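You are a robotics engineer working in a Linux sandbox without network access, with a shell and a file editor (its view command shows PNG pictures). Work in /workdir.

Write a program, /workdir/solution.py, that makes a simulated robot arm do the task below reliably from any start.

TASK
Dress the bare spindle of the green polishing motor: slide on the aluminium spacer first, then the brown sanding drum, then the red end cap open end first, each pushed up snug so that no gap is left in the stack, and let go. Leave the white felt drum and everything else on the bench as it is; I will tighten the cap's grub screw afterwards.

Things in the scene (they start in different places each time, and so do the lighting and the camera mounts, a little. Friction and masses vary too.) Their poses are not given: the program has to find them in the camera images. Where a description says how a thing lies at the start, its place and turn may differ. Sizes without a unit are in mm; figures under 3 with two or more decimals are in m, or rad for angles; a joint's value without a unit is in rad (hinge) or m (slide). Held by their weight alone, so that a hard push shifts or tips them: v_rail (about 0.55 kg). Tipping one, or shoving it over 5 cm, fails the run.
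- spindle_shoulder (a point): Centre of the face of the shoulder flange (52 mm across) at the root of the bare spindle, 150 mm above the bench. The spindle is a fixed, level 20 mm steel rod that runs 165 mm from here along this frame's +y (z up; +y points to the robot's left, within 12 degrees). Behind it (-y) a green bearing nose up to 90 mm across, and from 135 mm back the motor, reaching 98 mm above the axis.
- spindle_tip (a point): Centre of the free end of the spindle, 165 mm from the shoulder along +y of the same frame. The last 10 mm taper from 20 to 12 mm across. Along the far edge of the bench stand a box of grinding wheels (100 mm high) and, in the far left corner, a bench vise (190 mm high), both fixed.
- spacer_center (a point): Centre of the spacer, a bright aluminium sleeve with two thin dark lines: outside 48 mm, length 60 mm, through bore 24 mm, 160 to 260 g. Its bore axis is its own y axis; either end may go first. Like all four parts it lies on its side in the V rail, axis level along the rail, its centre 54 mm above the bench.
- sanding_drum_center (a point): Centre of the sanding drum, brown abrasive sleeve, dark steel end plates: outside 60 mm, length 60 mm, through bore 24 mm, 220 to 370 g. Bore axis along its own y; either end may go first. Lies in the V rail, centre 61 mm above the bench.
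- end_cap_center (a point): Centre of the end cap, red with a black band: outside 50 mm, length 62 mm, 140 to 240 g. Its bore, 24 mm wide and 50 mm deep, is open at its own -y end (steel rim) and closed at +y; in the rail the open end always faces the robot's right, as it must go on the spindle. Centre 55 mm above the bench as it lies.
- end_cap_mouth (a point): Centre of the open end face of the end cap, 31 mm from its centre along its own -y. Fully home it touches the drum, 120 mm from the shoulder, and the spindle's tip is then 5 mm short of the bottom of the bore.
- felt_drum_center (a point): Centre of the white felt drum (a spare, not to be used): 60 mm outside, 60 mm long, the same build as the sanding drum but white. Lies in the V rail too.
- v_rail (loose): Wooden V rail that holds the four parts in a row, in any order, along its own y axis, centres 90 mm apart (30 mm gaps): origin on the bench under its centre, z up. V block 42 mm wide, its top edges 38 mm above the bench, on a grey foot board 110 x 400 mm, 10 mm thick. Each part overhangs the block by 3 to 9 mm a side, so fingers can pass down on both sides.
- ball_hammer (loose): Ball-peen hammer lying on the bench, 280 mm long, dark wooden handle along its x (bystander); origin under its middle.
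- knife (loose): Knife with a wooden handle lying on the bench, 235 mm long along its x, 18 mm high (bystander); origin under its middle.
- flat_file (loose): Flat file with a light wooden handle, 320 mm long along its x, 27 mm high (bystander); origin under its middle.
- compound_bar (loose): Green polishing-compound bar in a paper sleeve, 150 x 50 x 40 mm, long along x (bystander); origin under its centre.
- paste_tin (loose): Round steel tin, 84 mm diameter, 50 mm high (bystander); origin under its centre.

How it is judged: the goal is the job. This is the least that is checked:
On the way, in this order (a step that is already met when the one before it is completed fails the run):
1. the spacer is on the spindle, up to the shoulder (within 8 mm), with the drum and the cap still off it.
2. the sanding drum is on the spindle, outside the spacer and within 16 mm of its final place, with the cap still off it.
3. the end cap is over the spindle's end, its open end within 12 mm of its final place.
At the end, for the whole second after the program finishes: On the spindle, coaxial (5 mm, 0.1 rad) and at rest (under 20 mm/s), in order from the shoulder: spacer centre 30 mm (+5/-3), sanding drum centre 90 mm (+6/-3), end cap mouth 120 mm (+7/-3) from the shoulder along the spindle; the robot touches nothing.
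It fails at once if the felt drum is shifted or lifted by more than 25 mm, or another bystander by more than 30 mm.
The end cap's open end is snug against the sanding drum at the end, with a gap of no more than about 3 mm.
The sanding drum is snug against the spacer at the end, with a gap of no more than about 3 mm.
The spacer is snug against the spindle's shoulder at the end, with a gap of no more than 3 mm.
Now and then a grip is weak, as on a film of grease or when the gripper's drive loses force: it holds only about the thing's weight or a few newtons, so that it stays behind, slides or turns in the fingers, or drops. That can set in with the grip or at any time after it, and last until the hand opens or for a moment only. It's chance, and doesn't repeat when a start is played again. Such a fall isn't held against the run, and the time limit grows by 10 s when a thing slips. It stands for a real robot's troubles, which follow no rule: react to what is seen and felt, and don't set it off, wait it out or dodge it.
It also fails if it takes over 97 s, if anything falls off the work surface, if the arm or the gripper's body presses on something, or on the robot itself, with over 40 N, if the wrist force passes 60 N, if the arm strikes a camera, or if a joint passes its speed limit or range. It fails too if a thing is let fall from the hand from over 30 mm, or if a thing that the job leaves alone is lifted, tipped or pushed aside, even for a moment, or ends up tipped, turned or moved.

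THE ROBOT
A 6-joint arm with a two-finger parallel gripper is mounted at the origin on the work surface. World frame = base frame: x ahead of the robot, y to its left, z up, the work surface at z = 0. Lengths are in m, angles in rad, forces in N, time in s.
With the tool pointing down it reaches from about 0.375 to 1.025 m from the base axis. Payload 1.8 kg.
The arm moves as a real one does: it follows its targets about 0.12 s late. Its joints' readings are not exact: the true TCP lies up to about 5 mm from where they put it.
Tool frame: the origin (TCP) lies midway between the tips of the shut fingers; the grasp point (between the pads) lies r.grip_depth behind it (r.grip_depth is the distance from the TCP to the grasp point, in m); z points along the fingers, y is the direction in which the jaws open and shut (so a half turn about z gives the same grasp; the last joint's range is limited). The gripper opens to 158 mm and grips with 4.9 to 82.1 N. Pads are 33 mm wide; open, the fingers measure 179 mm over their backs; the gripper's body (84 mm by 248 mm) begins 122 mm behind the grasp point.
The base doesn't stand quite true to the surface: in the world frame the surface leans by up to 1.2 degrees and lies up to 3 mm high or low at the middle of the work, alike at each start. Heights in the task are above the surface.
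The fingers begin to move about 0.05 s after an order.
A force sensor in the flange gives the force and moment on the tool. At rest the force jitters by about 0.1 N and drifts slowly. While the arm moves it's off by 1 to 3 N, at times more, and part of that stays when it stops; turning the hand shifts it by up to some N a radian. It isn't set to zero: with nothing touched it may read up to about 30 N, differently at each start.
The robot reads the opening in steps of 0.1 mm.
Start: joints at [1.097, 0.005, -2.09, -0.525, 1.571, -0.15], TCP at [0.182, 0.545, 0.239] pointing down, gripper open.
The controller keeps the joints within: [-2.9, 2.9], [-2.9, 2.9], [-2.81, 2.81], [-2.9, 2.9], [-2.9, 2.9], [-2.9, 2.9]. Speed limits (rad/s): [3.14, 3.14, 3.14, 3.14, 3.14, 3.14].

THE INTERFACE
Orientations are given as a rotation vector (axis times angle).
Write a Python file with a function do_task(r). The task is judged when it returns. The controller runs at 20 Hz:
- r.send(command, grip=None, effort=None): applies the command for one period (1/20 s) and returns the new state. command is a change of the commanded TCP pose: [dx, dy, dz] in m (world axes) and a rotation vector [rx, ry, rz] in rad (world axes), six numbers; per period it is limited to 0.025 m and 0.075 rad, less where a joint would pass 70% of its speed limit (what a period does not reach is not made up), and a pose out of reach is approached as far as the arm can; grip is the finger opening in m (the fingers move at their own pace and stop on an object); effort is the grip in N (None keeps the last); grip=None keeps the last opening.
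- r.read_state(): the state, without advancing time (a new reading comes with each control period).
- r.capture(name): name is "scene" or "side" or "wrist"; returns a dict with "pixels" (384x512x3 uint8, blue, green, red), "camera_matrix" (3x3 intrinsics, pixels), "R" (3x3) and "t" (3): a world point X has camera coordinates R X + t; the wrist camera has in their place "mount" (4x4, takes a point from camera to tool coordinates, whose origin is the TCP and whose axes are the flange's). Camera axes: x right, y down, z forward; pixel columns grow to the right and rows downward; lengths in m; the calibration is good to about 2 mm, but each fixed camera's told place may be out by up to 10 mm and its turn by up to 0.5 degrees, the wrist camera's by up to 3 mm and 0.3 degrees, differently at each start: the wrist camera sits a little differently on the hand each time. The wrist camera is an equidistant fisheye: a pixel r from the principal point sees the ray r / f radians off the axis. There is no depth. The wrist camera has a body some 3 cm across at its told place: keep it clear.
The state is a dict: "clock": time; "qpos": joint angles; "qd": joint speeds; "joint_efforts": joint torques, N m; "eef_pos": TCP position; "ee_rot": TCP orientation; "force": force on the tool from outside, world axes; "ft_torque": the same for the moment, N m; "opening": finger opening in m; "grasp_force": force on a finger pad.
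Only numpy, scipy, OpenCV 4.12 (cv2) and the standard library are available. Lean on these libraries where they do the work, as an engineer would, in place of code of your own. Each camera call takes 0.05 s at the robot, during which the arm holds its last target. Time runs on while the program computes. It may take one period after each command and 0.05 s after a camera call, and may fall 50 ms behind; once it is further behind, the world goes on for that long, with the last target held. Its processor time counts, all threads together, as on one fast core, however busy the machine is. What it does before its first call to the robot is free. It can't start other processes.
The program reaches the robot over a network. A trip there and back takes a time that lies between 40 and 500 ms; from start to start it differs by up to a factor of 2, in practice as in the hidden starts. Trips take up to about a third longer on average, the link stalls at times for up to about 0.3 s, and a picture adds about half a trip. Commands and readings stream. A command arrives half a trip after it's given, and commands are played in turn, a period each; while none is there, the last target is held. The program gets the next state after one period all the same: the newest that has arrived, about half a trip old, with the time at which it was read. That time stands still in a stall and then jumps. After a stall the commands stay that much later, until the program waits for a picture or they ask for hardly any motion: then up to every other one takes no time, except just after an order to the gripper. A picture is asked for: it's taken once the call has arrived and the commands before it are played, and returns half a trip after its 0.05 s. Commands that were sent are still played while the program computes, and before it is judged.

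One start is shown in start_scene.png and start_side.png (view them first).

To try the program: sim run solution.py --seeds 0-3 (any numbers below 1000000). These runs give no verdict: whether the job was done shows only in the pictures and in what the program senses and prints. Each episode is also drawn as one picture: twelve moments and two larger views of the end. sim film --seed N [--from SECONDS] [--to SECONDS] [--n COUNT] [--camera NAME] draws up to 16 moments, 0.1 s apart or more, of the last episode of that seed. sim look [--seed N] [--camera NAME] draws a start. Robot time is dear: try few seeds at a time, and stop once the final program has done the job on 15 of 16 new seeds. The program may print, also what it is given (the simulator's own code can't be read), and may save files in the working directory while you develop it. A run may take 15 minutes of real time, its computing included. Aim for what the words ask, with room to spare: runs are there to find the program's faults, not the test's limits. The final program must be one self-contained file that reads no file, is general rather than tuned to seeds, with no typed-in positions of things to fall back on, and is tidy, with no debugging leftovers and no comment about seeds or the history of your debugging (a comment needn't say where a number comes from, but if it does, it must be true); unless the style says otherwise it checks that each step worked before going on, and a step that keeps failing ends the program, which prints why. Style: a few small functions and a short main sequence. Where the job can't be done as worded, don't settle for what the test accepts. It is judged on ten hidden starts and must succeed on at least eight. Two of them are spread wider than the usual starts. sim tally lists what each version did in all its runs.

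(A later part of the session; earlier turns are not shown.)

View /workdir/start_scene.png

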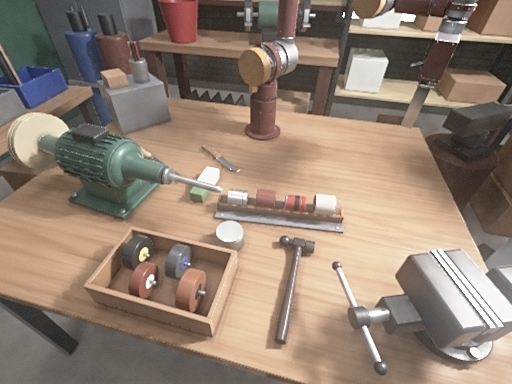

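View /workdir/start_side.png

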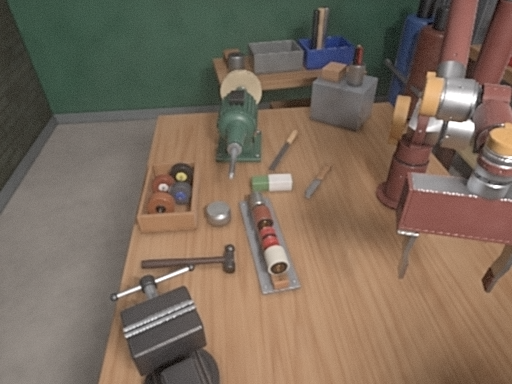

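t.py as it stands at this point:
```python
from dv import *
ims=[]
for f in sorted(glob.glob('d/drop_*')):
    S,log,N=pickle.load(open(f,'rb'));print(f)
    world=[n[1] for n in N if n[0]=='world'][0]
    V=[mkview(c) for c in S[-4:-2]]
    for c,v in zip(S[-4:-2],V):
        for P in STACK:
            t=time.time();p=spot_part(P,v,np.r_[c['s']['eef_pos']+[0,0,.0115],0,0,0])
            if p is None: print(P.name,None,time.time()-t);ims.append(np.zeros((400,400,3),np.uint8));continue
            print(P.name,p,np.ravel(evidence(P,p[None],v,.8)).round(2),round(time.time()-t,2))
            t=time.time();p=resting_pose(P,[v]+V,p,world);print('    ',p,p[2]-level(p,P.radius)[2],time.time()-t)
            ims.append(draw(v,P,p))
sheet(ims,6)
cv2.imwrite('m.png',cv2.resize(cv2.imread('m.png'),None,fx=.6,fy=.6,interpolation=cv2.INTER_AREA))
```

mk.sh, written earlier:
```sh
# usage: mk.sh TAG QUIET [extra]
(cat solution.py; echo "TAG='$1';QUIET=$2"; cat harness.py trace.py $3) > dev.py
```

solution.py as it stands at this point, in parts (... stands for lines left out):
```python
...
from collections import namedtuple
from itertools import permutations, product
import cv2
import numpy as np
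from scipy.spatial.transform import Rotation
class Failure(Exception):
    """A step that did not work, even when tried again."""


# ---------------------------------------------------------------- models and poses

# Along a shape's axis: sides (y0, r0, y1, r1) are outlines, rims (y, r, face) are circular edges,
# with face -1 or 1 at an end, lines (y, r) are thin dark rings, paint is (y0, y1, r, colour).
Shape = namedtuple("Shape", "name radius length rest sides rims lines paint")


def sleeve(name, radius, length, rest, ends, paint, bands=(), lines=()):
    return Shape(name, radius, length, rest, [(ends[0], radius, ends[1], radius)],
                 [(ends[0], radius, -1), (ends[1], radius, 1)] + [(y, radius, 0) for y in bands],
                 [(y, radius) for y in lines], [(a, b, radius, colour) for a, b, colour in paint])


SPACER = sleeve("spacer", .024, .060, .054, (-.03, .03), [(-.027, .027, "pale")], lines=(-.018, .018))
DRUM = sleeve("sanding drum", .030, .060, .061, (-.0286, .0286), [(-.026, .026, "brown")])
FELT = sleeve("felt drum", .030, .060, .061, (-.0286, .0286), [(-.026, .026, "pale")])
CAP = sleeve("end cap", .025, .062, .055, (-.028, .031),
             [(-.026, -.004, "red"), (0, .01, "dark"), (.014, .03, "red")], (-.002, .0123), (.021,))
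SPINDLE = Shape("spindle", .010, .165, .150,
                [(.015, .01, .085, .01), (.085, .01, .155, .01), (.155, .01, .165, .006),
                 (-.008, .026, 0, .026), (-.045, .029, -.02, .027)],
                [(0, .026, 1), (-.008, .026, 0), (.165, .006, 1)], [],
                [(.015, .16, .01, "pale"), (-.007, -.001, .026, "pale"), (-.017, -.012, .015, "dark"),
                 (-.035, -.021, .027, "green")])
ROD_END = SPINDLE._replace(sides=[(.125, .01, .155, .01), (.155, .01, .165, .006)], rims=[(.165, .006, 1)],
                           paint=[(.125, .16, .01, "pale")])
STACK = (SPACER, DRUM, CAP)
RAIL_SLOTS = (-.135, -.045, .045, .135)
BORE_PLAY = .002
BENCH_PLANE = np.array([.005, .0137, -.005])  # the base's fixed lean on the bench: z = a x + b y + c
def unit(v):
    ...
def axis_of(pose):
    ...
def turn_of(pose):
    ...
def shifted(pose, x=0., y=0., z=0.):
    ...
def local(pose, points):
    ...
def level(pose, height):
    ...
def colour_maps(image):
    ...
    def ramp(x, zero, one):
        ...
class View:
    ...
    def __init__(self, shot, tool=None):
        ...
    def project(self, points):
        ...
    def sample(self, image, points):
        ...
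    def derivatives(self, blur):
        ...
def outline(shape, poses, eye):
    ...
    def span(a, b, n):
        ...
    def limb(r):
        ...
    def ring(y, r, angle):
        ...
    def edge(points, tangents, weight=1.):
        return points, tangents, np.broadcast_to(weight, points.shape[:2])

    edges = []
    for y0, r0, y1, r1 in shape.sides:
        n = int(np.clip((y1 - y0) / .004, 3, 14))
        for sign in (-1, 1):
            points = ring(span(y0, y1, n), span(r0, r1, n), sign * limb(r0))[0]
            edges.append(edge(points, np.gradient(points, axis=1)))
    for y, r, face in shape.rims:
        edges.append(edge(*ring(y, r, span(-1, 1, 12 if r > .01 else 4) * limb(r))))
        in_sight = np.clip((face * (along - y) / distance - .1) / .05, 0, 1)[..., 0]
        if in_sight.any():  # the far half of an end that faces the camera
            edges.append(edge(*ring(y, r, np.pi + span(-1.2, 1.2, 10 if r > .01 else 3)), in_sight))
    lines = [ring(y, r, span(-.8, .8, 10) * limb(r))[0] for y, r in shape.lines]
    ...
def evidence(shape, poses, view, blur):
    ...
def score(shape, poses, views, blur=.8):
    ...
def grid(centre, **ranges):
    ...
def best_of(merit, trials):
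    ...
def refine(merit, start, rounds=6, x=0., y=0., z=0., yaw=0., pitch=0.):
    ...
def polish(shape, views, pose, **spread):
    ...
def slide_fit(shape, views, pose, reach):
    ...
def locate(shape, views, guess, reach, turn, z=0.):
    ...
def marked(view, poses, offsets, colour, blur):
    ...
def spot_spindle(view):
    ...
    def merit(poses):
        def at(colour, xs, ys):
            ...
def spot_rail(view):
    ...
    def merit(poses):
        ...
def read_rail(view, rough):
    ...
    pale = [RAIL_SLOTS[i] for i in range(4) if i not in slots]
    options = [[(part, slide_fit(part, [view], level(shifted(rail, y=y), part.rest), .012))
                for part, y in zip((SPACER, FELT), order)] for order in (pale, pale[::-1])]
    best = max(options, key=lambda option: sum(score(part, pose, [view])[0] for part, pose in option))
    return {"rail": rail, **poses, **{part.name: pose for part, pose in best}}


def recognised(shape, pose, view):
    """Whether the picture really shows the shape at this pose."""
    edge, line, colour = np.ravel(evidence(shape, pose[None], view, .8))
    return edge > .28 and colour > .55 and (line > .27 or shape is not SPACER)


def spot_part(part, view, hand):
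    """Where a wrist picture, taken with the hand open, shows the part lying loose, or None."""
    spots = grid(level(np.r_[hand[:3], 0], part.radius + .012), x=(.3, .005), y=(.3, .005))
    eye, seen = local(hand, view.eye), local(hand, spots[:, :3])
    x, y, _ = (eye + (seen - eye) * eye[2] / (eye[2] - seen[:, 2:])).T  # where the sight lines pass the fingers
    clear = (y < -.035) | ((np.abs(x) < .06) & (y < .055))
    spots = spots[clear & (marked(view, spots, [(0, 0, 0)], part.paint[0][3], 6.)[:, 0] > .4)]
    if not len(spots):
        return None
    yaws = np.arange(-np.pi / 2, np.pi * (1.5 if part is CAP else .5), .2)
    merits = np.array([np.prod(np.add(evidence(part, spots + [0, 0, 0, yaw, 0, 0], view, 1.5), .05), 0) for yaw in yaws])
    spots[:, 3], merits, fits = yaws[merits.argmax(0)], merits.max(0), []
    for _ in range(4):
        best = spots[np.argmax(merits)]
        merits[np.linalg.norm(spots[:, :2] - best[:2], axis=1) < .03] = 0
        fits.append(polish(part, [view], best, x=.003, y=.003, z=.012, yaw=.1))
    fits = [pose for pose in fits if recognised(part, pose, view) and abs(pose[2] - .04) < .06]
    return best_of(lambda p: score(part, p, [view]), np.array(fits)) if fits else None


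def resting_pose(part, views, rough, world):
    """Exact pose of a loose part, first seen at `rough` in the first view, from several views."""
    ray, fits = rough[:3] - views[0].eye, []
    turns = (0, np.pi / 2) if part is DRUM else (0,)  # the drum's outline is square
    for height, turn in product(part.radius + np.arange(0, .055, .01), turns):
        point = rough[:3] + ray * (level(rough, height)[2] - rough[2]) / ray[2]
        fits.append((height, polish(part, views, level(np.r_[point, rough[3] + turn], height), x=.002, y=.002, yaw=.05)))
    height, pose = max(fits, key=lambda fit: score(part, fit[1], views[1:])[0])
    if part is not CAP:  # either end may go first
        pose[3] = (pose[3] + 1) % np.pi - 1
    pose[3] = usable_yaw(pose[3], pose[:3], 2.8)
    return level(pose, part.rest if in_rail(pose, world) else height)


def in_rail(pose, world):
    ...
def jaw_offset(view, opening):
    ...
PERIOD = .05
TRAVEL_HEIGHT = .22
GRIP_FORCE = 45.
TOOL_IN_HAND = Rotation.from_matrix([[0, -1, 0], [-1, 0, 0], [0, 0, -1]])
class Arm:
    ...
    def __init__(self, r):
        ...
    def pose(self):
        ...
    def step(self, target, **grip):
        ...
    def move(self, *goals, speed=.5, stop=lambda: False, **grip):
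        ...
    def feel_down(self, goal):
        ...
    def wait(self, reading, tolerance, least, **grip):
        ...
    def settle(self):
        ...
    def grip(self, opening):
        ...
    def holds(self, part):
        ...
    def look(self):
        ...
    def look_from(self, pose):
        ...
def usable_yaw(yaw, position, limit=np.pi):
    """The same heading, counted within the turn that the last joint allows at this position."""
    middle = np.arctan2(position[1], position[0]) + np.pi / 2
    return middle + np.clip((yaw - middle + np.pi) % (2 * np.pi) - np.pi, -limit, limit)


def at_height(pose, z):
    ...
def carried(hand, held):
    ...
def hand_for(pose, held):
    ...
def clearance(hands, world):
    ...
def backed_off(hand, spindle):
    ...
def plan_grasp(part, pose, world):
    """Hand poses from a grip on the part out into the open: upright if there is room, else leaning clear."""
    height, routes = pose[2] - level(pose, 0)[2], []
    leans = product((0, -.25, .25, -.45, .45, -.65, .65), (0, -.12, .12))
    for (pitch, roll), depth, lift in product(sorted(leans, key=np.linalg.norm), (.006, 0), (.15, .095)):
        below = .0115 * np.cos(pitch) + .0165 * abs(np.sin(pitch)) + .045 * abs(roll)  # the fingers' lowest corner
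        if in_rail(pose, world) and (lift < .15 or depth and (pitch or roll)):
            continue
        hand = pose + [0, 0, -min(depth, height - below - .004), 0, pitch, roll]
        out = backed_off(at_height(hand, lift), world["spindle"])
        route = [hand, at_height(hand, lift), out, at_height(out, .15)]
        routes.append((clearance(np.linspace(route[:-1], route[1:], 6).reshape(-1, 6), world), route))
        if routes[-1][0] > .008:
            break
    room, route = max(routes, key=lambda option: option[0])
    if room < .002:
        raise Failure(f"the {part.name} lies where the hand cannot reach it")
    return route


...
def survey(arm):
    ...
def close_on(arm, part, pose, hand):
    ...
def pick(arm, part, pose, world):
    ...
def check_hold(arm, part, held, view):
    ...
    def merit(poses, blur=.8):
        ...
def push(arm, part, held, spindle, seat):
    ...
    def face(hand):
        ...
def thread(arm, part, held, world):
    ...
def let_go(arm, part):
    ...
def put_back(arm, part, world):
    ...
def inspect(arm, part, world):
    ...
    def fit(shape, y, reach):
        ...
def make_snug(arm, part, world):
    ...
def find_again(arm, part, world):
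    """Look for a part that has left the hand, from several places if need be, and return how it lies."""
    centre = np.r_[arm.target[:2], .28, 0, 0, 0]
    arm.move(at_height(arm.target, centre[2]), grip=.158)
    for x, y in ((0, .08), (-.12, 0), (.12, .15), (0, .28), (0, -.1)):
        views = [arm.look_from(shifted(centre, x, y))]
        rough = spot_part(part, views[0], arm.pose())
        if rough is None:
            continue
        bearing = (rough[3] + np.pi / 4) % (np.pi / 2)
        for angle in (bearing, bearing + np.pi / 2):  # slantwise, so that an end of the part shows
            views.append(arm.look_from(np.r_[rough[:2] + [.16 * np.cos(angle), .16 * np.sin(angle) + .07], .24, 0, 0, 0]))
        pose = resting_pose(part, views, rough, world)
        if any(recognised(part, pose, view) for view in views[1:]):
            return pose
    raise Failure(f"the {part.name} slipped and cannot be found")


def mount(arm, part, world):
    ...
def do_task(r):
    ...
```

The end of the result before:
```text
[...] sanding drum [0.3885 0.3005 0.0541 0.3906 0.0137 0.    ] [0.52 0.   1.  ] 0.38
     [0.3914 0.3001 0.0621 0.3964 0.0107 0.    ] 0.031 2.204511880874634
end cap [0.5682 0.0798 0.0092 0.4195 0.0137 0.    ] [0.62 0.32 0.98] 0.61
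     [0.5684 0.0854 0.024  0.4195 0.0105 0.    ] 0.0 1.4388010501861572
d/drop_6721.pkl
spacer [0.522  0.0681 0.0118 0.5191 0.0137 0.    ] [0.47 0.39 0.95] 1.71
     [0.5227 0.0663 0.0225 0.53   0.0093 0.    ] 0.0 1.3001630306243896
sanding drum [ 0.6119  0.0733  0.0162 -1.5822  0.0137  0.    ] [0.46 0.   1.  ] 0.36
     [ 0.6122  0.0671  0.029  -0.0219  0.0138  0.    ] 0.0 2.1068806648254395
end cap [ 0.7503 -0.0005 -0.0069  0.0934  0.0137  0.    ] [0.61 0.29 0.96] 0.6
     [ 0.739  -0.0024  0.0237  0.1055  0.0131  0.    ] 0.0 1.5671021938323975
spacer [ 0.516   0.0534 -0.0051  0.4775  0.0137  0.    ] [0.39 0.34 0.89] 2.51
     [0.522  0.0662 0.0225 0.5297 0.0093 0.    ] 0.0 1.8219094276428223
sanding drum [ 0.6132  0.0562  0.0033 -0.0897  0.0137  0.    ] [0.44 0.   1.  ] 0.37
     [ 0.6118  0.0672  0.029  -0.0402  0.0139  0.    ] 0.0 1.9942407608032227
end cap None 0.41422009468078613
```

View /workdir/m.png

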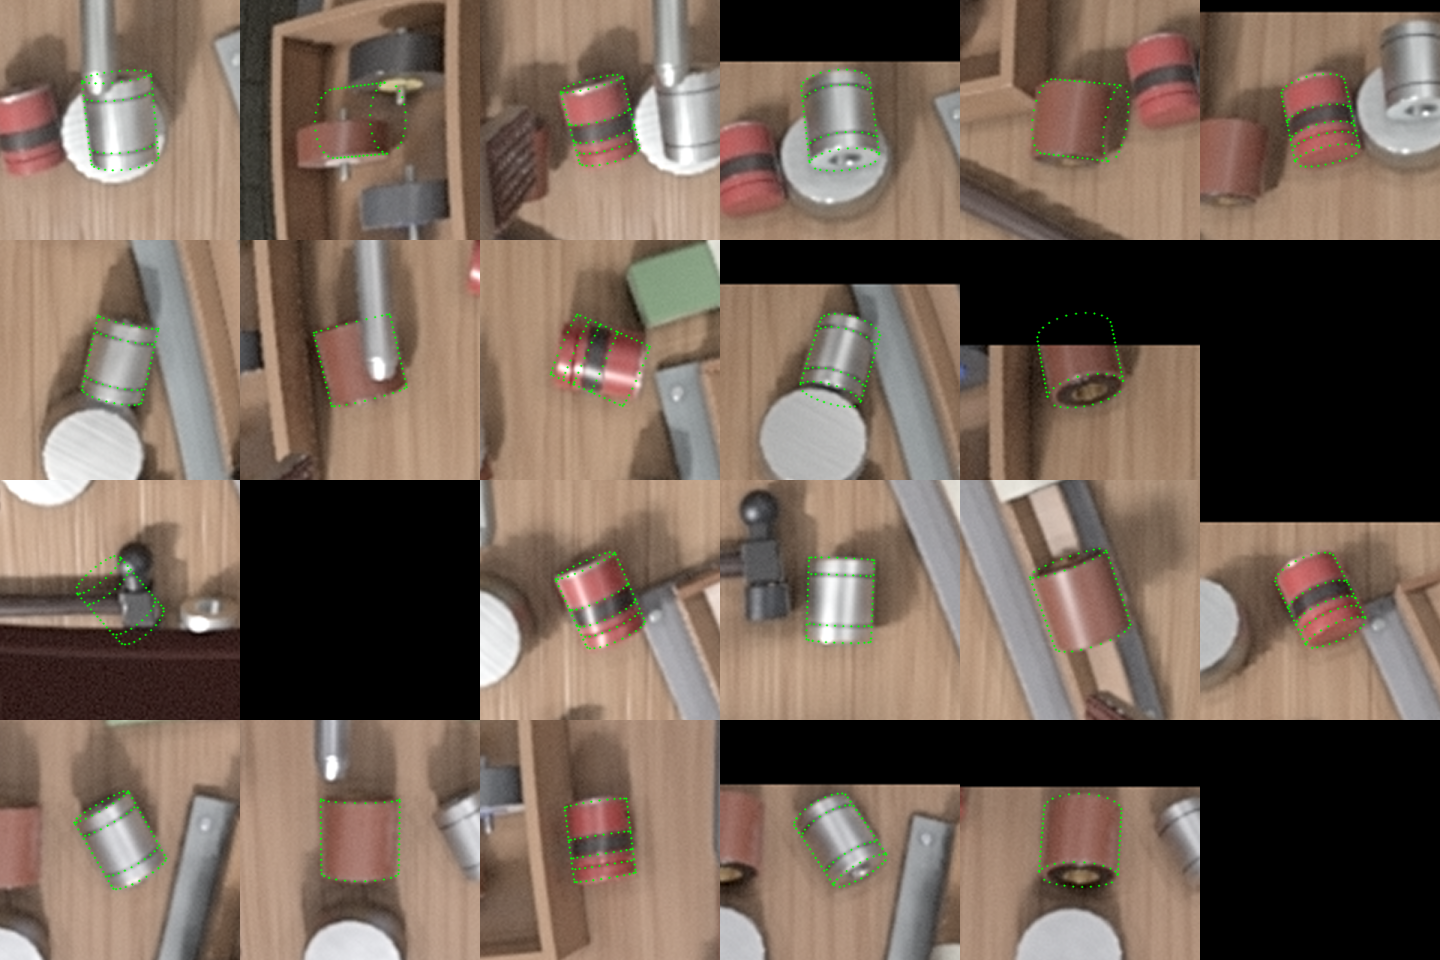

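```bash
cd /workdir; python3 - <<'E'
s=open('solution.py').read()
def rep(a,b,c=1):
    global s
    assert s.count(a)>=1,a
    s=s.replace(a,b)
rep('''def recognised(shape, pose, view):''','''def recognised(shape, pose, view, least_colour=.55):''')
rep("colour > .55 and","colour > least_colour and")
rep("if recognised(part, pose, view) and abs","if recognised(part, pose, view, .75) and abs")
rep("any(recognised(part, pose, view) for","any(recognised(part, pose, view, .75) for")
rep("    pose[3] = usable_yaw(pose[3], pose[:3], 2.8)","    pose[3] = usable_yaw(pose[3], pose[:3])")
rep("0, pitch, roll]\n        out =","0, pitch, roll]\n        hand[3] = usable_yaw(pose[3], pose[:3], 2.75)\n        out =")
rep("middle = np.arctan2(position[1], position[0]) + np.pi / 2","middle = np.arctan2(position[1], position[0]) - .085 / np.hypot(*position[:2]) + np.pi / 2")
rep('''# with face -1 or 1 at an end, lines (y, r) are thin dark rings, paint is (y0, y1, r, colour).
Shape = namedtuple("Shape", "name radius length rest sides rims lines paint")''','''# with face -1 or 1 at an end, lines (y, r) are thin dark rings, paint is (y0, y1, r, colour), and
# mouths (y, r, face) are bore openings. `rest` is the height of the axis above the bench at the start.
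Shape = namedtuple("Shape", "name radius length rest sides rims lines paint mouths", defaults=[()])''')
rep('''[(-.026, .026, "brown")])
''','''[(-.026, .026, "brown")])
DRUM = DRUM._replace(mouths=[(-.03, .012, -1), (.03, .012, 1)])
''')
rep('''        in_sight = np.clip((face * (along - y) / distance - .1) / .05, 0, 1)[..., 0]
        if in_sight.any():  # the far half of an end that faces the camera
            edges.append(edge(*ring(y, r, np.pi + span(-1.2, 1.2, 10 if r > .01 else 3)), in_sight))
''','''    for circles, arc in ((shape.rims, 1.2), (shape.mouths, np.pi)):  # what only an end that faces the camera shows
        for y, r, face in circles:
            in_sight = np.clip((face * (along - y) / distance - .1) / .05, 0, 1)[..., 0]
            if in_sight.any():
                edges.append(edge(*ring(y, r, np.pi + span(-arc, arc, 10 if r > .01 else 3)), in_sight))
''')
open('solution.py','w').write(s)
E
OMP_NUM_THREADS=1 python3 t.py | grep -A1 drum
cat > inject.py <<'E'
# test rig: opens the fingers for a moment some periods after a grip has closed
_send=_Log.send; _F={'n':None,'grips':0,'open':0,'w':0,'last':None}
def _faulty(s,c,grip=None,effort=None):
    if 'plan' not in _F:
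        k=int(abs([x for x in s.shots if x['name']=='scene'][0]['t'][0])*1e5); _F['plan']=PLANS.get(k) or PLANS[sorted(PLANS)[k%len(PLANS)]]; print('plan',_F['plan'])
    if grip==0 and _F['last']!=0: _F['grips']+=1; _F['n']=0; _F['cur']=_F['plan'].get(_F['grips'])
    if grip is not None: _F['last']=grip
    if _F['last']==0 and grip is None and _F.get('cur'):
        _F['n']+=1; at,dur,w=_F['cur']
        if _F['n']==at: _F['w']=s.log[-1][3]['opening']+w; print('INJECT at %.1f'%s.log[-1][3]['clock'])
        if at<=_F['n']<at+dur: grip=_F['w']
        if _F['n']==at+dur: grip=0
    return _send(s,c,grip,effort)
_Log.send=_faulty
E
(echo "PLANS={6721:{2:(32,8,.006)},2342:{3:(34,8,.006)},2385:{1:(19,8,.006),3:(1,14,.006)},1513:{1:(25,2,.001),2:(25,1,.002),3:(30,3,.0005)}}"; cat inject.py) > inj.py; sh mk.sh b 1 inj.py; sim run dev.py --seeds 10-13
```

```text
sanding drum None 0.3999490737915039
end cap [ 0.6589  0.119  -0.0093  0.2369  0.0137  0.    ] [0.6  0.37 0.96] 0.71
--
sanding drum [ 0.7337  0.1297 -0.     -0.1506  0.0137  0.    ] [0.41 0.   1.  ] 0.61
     [ 0.7133  0.1365  0.0304  1.2994 -0.0011  0.    ] 0.0 3.0888831615448
--
sanding drum [ 0.6701  0.0315 -0.0044 -1.3277  0.0137  0.    ] [0.45 0.   0.83] 0.6
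     [0.6642 0.0281 0.0287 0.2152 0.0123 0.    ] 0.0 3.176050901412964
--
sanding drum [ 0.67    0.0204 -0.0038  0.2081  0.0137  0.    ] [0.32 0.   0.83] 0.58
     [0.6638 0.0285 0.0287 0.2125 0.0123 0.    ] 0.0 3.2395031452178955
--
sanding drum None 0.015132904052734375
end cap [ 0.5696  0.0931 -0.0015  0.3916  0.0137  0.    ] [0.61 0.37 0.97] 1.1
--
sanding drum [0.3906 0.3002 0.0585 0.3516 0.0137 0.    ] [0.5 0.  1. ] 0.71
     [ 0.3796  0.3079  0.0311  1.8471 -0.0085  0.    ] 0.0 4.851239442825317
--
sanding drum [ 0.6119  0.0733  0.0162 -1.5822  0.0137  0.    ] [0.46 0.   1.  ] 0.75
     [ 0.6122  0.0671  0.029  -0.0004  0.0137  0.    ] 0.0 4.299374341964722
--
sanding drum [ 0.6126  0.0596  0.0092 -0.0776  0.0137  0.    ] [0.45 0.   1.  ] 0.77
     [ 0.6117  0.0673  0.029  -0.0209  0.0138  0.    ] 0.0 4.078460693359375
seed 10: ran (27.54 s, 1.07 s of it while the program computed)
  peaks (forces smoothed over 0.04 s; joint_speed as a share of its limit): {'wrist_N': 11.2, 'joint_speed': 0.37}
  printed:
    plan {2: (32, 8, 0.006)}
    7.3 survey {'rail': array([ 0.4433,  0.2387,  0.0005, -0.1921,  0.0144,  0.    ]), 'spindle': array([ 0.6082, -0.1537,  0.1459, -0.0203,  0.0138,  0.    ])} 
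    7.3 plan_grasp spacer [ 0.4526  0.2864  0.0492 -0.1921  0.0144  0.    ] ('lift', np.float64(0.15), 'clear', np.float64(0.209))
    11.3 close_on spacer [ 0.0002  0.0061 -0.0012] 
    13.5 check_hold spacer [ 0.0006  0.0061 -0.0012] ('was', array([ 0.0002,  0.0061, -0.0012]), 'cam', array([ 0.    , -0.0026,  0.002 ]))
    17.7 push spacer None ('maxF', array([ 1.9, 11. ,  2.1]), 'part', array([ 0.0008,  0.0311, -0.0008]))
    17.9 check_hold spacer [ 0.0003  0.0061 -0.0012] ('was', array([ 0.0006,  0.0061, -0.0012]), 'cam', array([ 0.    , -0.0026,  0.002 ]))
    20.3 inspect spacer 0.38 
    spacer is on and snug at 20.4 s
    20.3 plan_grasp sanding drum [ 0.4175  0.1061  0.0535 -0.1921  0.0144  0.    ] ('lift', np.float64(0.15), 'clear', np.float64(0.081))
    23.8 close_on sanding drum [ 0.0001  0.0059 -0.0002] 
    INJECT at 25.4
    The sanding drum did not go on at try 1.
    Traceback (most recent call last):
      File "/workdir/dev.py", line 716, in do_task
        try: _inner(L)
             ~~~~~~^^^
      File "/workdir/dev.py", line 695, in do_task
        mount(arm, part, world)
        ~~~~~^^^^^^^^^^^^^^^^^^
      File "/workdir/dev.py", line 683, in mount
        (put_back if held is not None and arm.state["opening"] > .03 else let_go)(arm, part)
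        ~~~~~~~~~~~~~~~~~~~~~~~~~~~~~~~~~~~~~~~~~~~~~~~~~~~~~~~~~~~~~~~~~~~~~~~~~^^^^^^^^^^^
      File "/workdir/dev.py", line 746, in h
        return g(*a,**k)
      File "/workdir/dev.py", line 726, in g
        out=f(*a,**k)
    TypeError: put_back() missing 1 required positional argument: 'world'
    
    log 6721
seed 11: ran (51.08 s, 1.88 s of it while the program computed)
  peaks (forces smoothed over 0.04 s; joint_speed as a share of its limit): {'wrist_N': 11.42, 'joint_speed': 0.36}
  printed:
    plan {3: (34, 8, 0.006)}
    6.9 survey {'rail': array([ 0.4022,  0.1435, -0.001 ,  0.2607,  0.0119,  0.    ]), 'spindle': array([ 0.6382, -0.138 ,  0.1463,  0.0737,  0.0133,  0.    ])} 
    6.9 plan_grasp spacer [0.413  0.1032 0.0465 0.2607 0.0119 0.    ] ('lift', np.float64(0.15), 'clear', np.float64(0.101))
    11.0 close_on spacer [-0.0003  0.0065 -0.0003] 
    13.0 check_hold spacer [ 0.0001  0.0065 -0.0003] ('was', array([-0.0003,  0.0065, -0.0003]), 'cam', array([0.    , 0.0008, 0.001 ]))
    17.2 push spacer None ('maxF', array([ 2. , 10.6,  2.6]), 'part', array([ 0.0006,  0.0304, -0.0013]))
    17.4 check_hold spacer [-0.0002  0.0065 -0.0003] ('was', array([ 0.0001,  0.0065, -0.0003]), 'cam', array([0.    , 0.0008, 0.001 ]))
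    19.9 inspect spacer -0.21 
    spacer is on and snug at 20.0 s
    19.9 plan_grasp sanding drum [0.3664 0.2778 0.0556 0.2607 0.0119 0.    ] ('lift', np.float64(0.15), 'clear', np.float64(0.269))
    24.2 close_on sanding drum [ 0.0005  0.0063 -0.0001] 
    26.5 check_hold sanding drum [ 0.0007  0.0063 -0.0001] ('was', array([ 0.0005,  0.0063, -0.0001]), 'cam', array([0.    , 0.0008, 0.0028]))
    29.8 push sanding drum None ('maxF', array([ 1.5, 10.6,  3. ]), 'part', array([ 0.0004,  0.0907, -0.0009]))
    30.1 check_hold sanding drum [0.0051 0.0006 0.1068] ('was', array([ 0.0007,  0.0063, -0.0001]), 'cam', array([0.    , 0.0008, 0.0028]))
    32.5 inspect sanding drum 0.62 
    sanding drum is on and snug at 32.6 s
    32.5 plan_grasp end cap [0.437  0.013  0.0464 0.2607 0.0119 0.    ] ('lift', np.float64(0.15), 'clear', np.float64(0.042))
    36.4 close_on end cap [ 0.0004  0.0065 -0.0005] 
    INJECT at 38.0
    The end cap did not go on at try 1.
    41.0 recognised end cap False [0.19 0.16 0.03]
    41.0 inspect end cap None 
    42.7 recognised end cap False [0.41 0.36 0.28]
    42.7 recognised end cap False [0.42 0.27 0.33]
    42.7 recognised end cap False [0.42 0.27 0.33]
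    42.7 recognised end cap False [0.42 0.27 0.33]
    42.7 spot_part end cap None 
    44.4 recognised end cap False [0.38 0.17 0.38]
    44.4 recognised end cap False [0.38 0.14 0.35]
    44.4 recognised end cap False [0.38 0.14 0.35]
    44.4 recognised end cap False [0.38 0.14 0.35]
    44.4 spot_part end cap None 
    46.5 recognised end cap False [0.41 0.54 0.34]
    46.5 recognised end cap False [0.36 0.25 0.43]
    46.5 recognised end cap False [0.37 0.26 0.36]
    46.5 recognised end cap False [0.41 0.54 0.34]
    46.5 spot_part end cap None 
    48.0 spot_part end cap None 
    49.6 spot_part end cap None 
    Stopped: the end cap slipped and cannot be found
    log 2342
seed 12: stopped at 97.01 s: out of time (97.01 s, 7.65 s of it while the program computed)
  peaks (forces smoothed over 0.04 s; joint_speed as a share of its limit): {'wrist_N': 18.37, 'joint_speed': 0.51}
  printed:
    plan {1: (19, 8, 0.006), 3: (1, 14, 0.006)}
    7.3 survey {'rail': array([0.4123, 0.2497, 0.0005, 0.4064, 0.0106, 0.    ]), 'spindle': array([ 0.6489, -0.1358,  0.1464,  0.0997,  0.0131,  0.    ])} 
    7.3 plan_grasp spacer [0.3563 0.3797 0.05   0.4064 0.0106 0.    ] ('lift', np.float64(0.15), 'clear', np.float64(0.357))
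    12.0 close_on spacer [0.0013 0.007  0.0014] 
    INJECT at 12.9
    The spacer did not go on at try 1.
    16.6 recognised spacer False [0. 0. 0.]
    16.6 inspect spacer None 
    18.5 recognised spacer False [0.38 0.23 1.  ]
    18.5 recognised spacer False [0.39 0.24 0.75]
    18.5 spot_part spacer [0.369  0.3585 0.0418 0.3548 0.0137 0.    ] 
    22.3 find_again spacer [0.3775 0.3587 0.0658 0.5034 0.0096 0.    ] 
    22.3 plan_grasp spacer [0.3775 0.3587 0.0598 0.5034 0.0096 0.    ] ('lift', np.float64(0.15), 'clear', np.float64(0.334))
    The spacer did not go on at try 2.
    33.9 recognised spacer False [0.45 0.18 1.  ]
    33.9 recognised spacer False [0.32 0.28 0.71]
    33.9 spot_part spacer [0.3653 0.3504 0.0494 0.3803 0.0137 0.    ] 
    37.2 recognised spacer False [0.32 0.27 1.  ]
    37.2 recognised spacer False [0.33 0.25 0.67]
    39.1 recognised spacer False [0.47 0.36 0.68]
    39.1 recognised spacer False [0.36 0.21 0.67]
    39.1 spot_part spacer [0.3878 0.359  0.0577 0.3619 0.0137 0.    ] 
    43.0 recognised spacer False [0.37 0.25 0.88]
    43.0 recognised spacer False [0.42 0.24 1.  ]
    45.0 recognised spacer False [0.42 0.2  1.  ]
    45.0 recognised spacer False [0.27 0.29 0.9 ]
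    45.0 recognised spacer False [0.35 0.21 0.82]
    45.0 spot_part spacer [0.3622 0.35   0.0619 0.3543 0.0137 0.    ] 
    48.5 recognised spacer False [0.32 0.21 0.99]
    48.5 recognised spacer False [0.29 0.22 0.69]
    51.0 recognised spacer False [0.29 0.21 0.89]
    51.0 recognised spacer False [0.41 0.19 0.77]
    51.0 recognised spacer False [0.39 0.16 0.58]
    51.0 recognised spacer False [0.29 0.24 0.62]
    51.0 spot_part spacer None 
    53.3 recognised spacer False [0.33 0.22 1.  ]
    53.3 recognised spacer False [0.3  0.21 1.  ]
    53.3 recognised spacer False [0.32 0.36 0.64]
    53.3 spot_part spacer [0.3675 0.3521 0.0572 0.4612 0.0137 0.    ] 
    57.4 find_again spacer [0.3676 0.3504 0.0556 0.3858 0.0108 0.    ] 
    57.4 plan_grasp spacer [0.3676 0.3504 0.0496 0.3858 0.0108 0.    ] ('lift', np.float64(0.15), 'clear', np.float64(0.328))
    61.8 close_on spacer [0.0011 0.0061 0.001 ] 
    64.0 check_hold spacer [0.0015 0.0061 0.001 ] ('was', array([0.0011, 0.0061, 0.001 ]), 'cam', array([ 0.    , -0.001 , -0.0017]))
    68.3 push spacer None ('maxF', array([ 7.9, 14.1,  9.6]), 'part', array([ 0.0008,  0.0306, -0.0022]))
    68.6 check_hold spacer [0.002  0.0061 0.001 ] ('was', array([0.0015, 0.0061, 0.001 ]), 'cam', array([ 0.    , -0.001 , -0.0017]))
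    71.2 inspect spacer -0.23 
    spacer is on and snug at 71.4 s
    71.2 plan_grasp sanding drum [0.3946 0.2908 0.056  0.4064 0.0106 0.    ] ('lift', np.float64(0.15), 'clear', np.float64(0.271))
    76.1 close_on sanding drum [0.0005 0.006  0.0008] 
    INJECT at 76.1
    The sanding drum did not go on at try 1.
    80.8 recognised sanding drum False [0.42 0.   0.67]
    80.8 recognised sanding drum False [0.4  0.   0.65]
    80.8 spot_part sanding drum [0.3984 0.2844 0.0543 0.3917 0.0137 0.    ] 
    84.7 find_again sanding drum [0.3987 0.2837 0.0619 0.3951 0.0107 0.    ] 
    84.7 plan_grasp sanding drum [0.3987 0.2837 0.0559 0.3951 0.0107 0.    ] ('lift', np.float64(0.15), 'clear', np.float64(0.263))
    88.8 close_on sanding drum [ 0.001   0.0059 -0.0008] 
    90.8 check_hold sanding drum [ 0.001   0.0059 -0.0008] ('was', array([ 0.001 ,  0.0059, -0.0008]), 'cam', array([ 0.    , -0.001 , -0.0006]))
    94.4 push sanding drum None ('maxF', array([ 2.4, 12.8,  2. ]), 'part', array([ 0.0007,  0.0904, -0.0009]))
    94.6 check_hold sanding drum [ 0.0019  0.0059 -0.0008] ('was', array([ 0.001 ,  0.0059, -0.0008]), 'cam', array([ 0.    , -0.001 , -0.0006]))
seed 13: ran (46.68 s, 1.59 s of it while the program computed)
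  peaks (forces smoothed over 0.04 s; joint_speed as a share of its limit): {'wrist_N': 13.19, 'joint_speed': 0.35}
  printed:
    plan {1: (25, 2, 0.001), 2: (25, 1, 0.002), 3: (30, 3, 0.0005)}
    7.0 survey {'rail': array([ 0.3844,  0.2089, -0.0002,  0.3736,  0.0109,  0.    ]), 'spindle': array([ 0.5903, -0.1107,  0.1464,  0.0244,  0.0136,  0.    ])} 
    7.0 plan_grasp spacer [0.4011 0.1662 0.0473 0.3736 0.0109 0.    ] ('lift', np.float64(0.15), 'clear', np.float64(0.125))
    11.2 close_on spacer [0.0007 0.0068 0.0003] 
    INJECT at 12.4
    13.0 check_hold spacer [ 0.0011 -0.0041  0.0003] ('was', array([0.0007, 0.0068, 0.0003]), 'cam', array([ 0.    ,  0.0014, -0.001 ]))
    18.3 push spacer None ('maxF', array([ 3.7, 11. ,  4.9]), 'part', array([0.0006, 0.0311, 0.0018]))
    18.5 check_hold spacer [ 0.0012 -0.0076  0.0003] ('was', array([ 0.0011, -0.0041,  0.0003]), 'cam', array([ 0.    ,  0.0014, -0.001 ]))
    20.5 inspect spacer -0.16 
    spacer is on and snug at 20.7 s
    20.5 plan_grasp sanding drum [0.4337 0.0833 0.0533 0.3736 0.0109 0.    ] ('lift', np.float64(0.15), 'clear', np.float64(0.042))
    24.7 close_on sanding drum [-0.0003  0.0069 -0.0001] 
    INJECT at 25.9
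    27.0 check_hold sanding drum [ 0.0017 -0.014   0.0128] ('was', array([-0.0003,  0.0069, -0.0001]), 'cam', array([0.    , 0.0014, 0.0001]))
    31.6 push sanding drum None ('maxF', array([ 5.7, 11. , 10.1]), 'part', array([ 0.0005,  0.0916, -0.0014]))
    31.9 check_hold sanding drum [ 0.0028 -0.014   0.0128] ('was', array([ 0.0017, -0.014 ,  0.0128]), 'cam', array([0.    , 0.0014, 0.0001]))
    34.2 inspect sanding drum 1.67 
    sanding drum is on and snug at 34.3 s
    34.2 plan_grasp end cap [0.3688 0.2486 0.0493 0.3736 0.0109 0.    ] ('lift', np.float64(0.15), 'clear', np.float64(0.211))
    37.8 close_on end cap [0.0007 0.0072 0.0003] 
    INJECT at 39.2
    39.9 check_hold end cap [-0.0001  0.0072  0.0003] ('was', array([0.0007, 0.0072, 0.0003]), 'cam', array([0.    , 0.0014, 0.0008]))
    42.6 push end cap None ('maxF', array([ 1.2, 12. ,  3.1]), 'part', array([0.0003, 0.1514, 0.0005]))
    42.9 check_hold end cap [0.0024 0.0028 0.0003] ('was', array([-0.0001,  0.0072,  0.0003]), 'cam', array([0.    , 0.0014, 0.0008]))
    45.1 inspect end cap 0.72 
    end cap is on and snug at 45.3 s
    log 1513
seed 10 drawn, picture: /workdir/pics/film_19_10.png
seed 11 drawn, picture: /workdir/pics/film_19_11.png
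seed 12 drawn, picture: /workdir/pics/film_19_12.png
seed 13 drawn, picture: /workdir/pics/film_19_13.png
4 run
```

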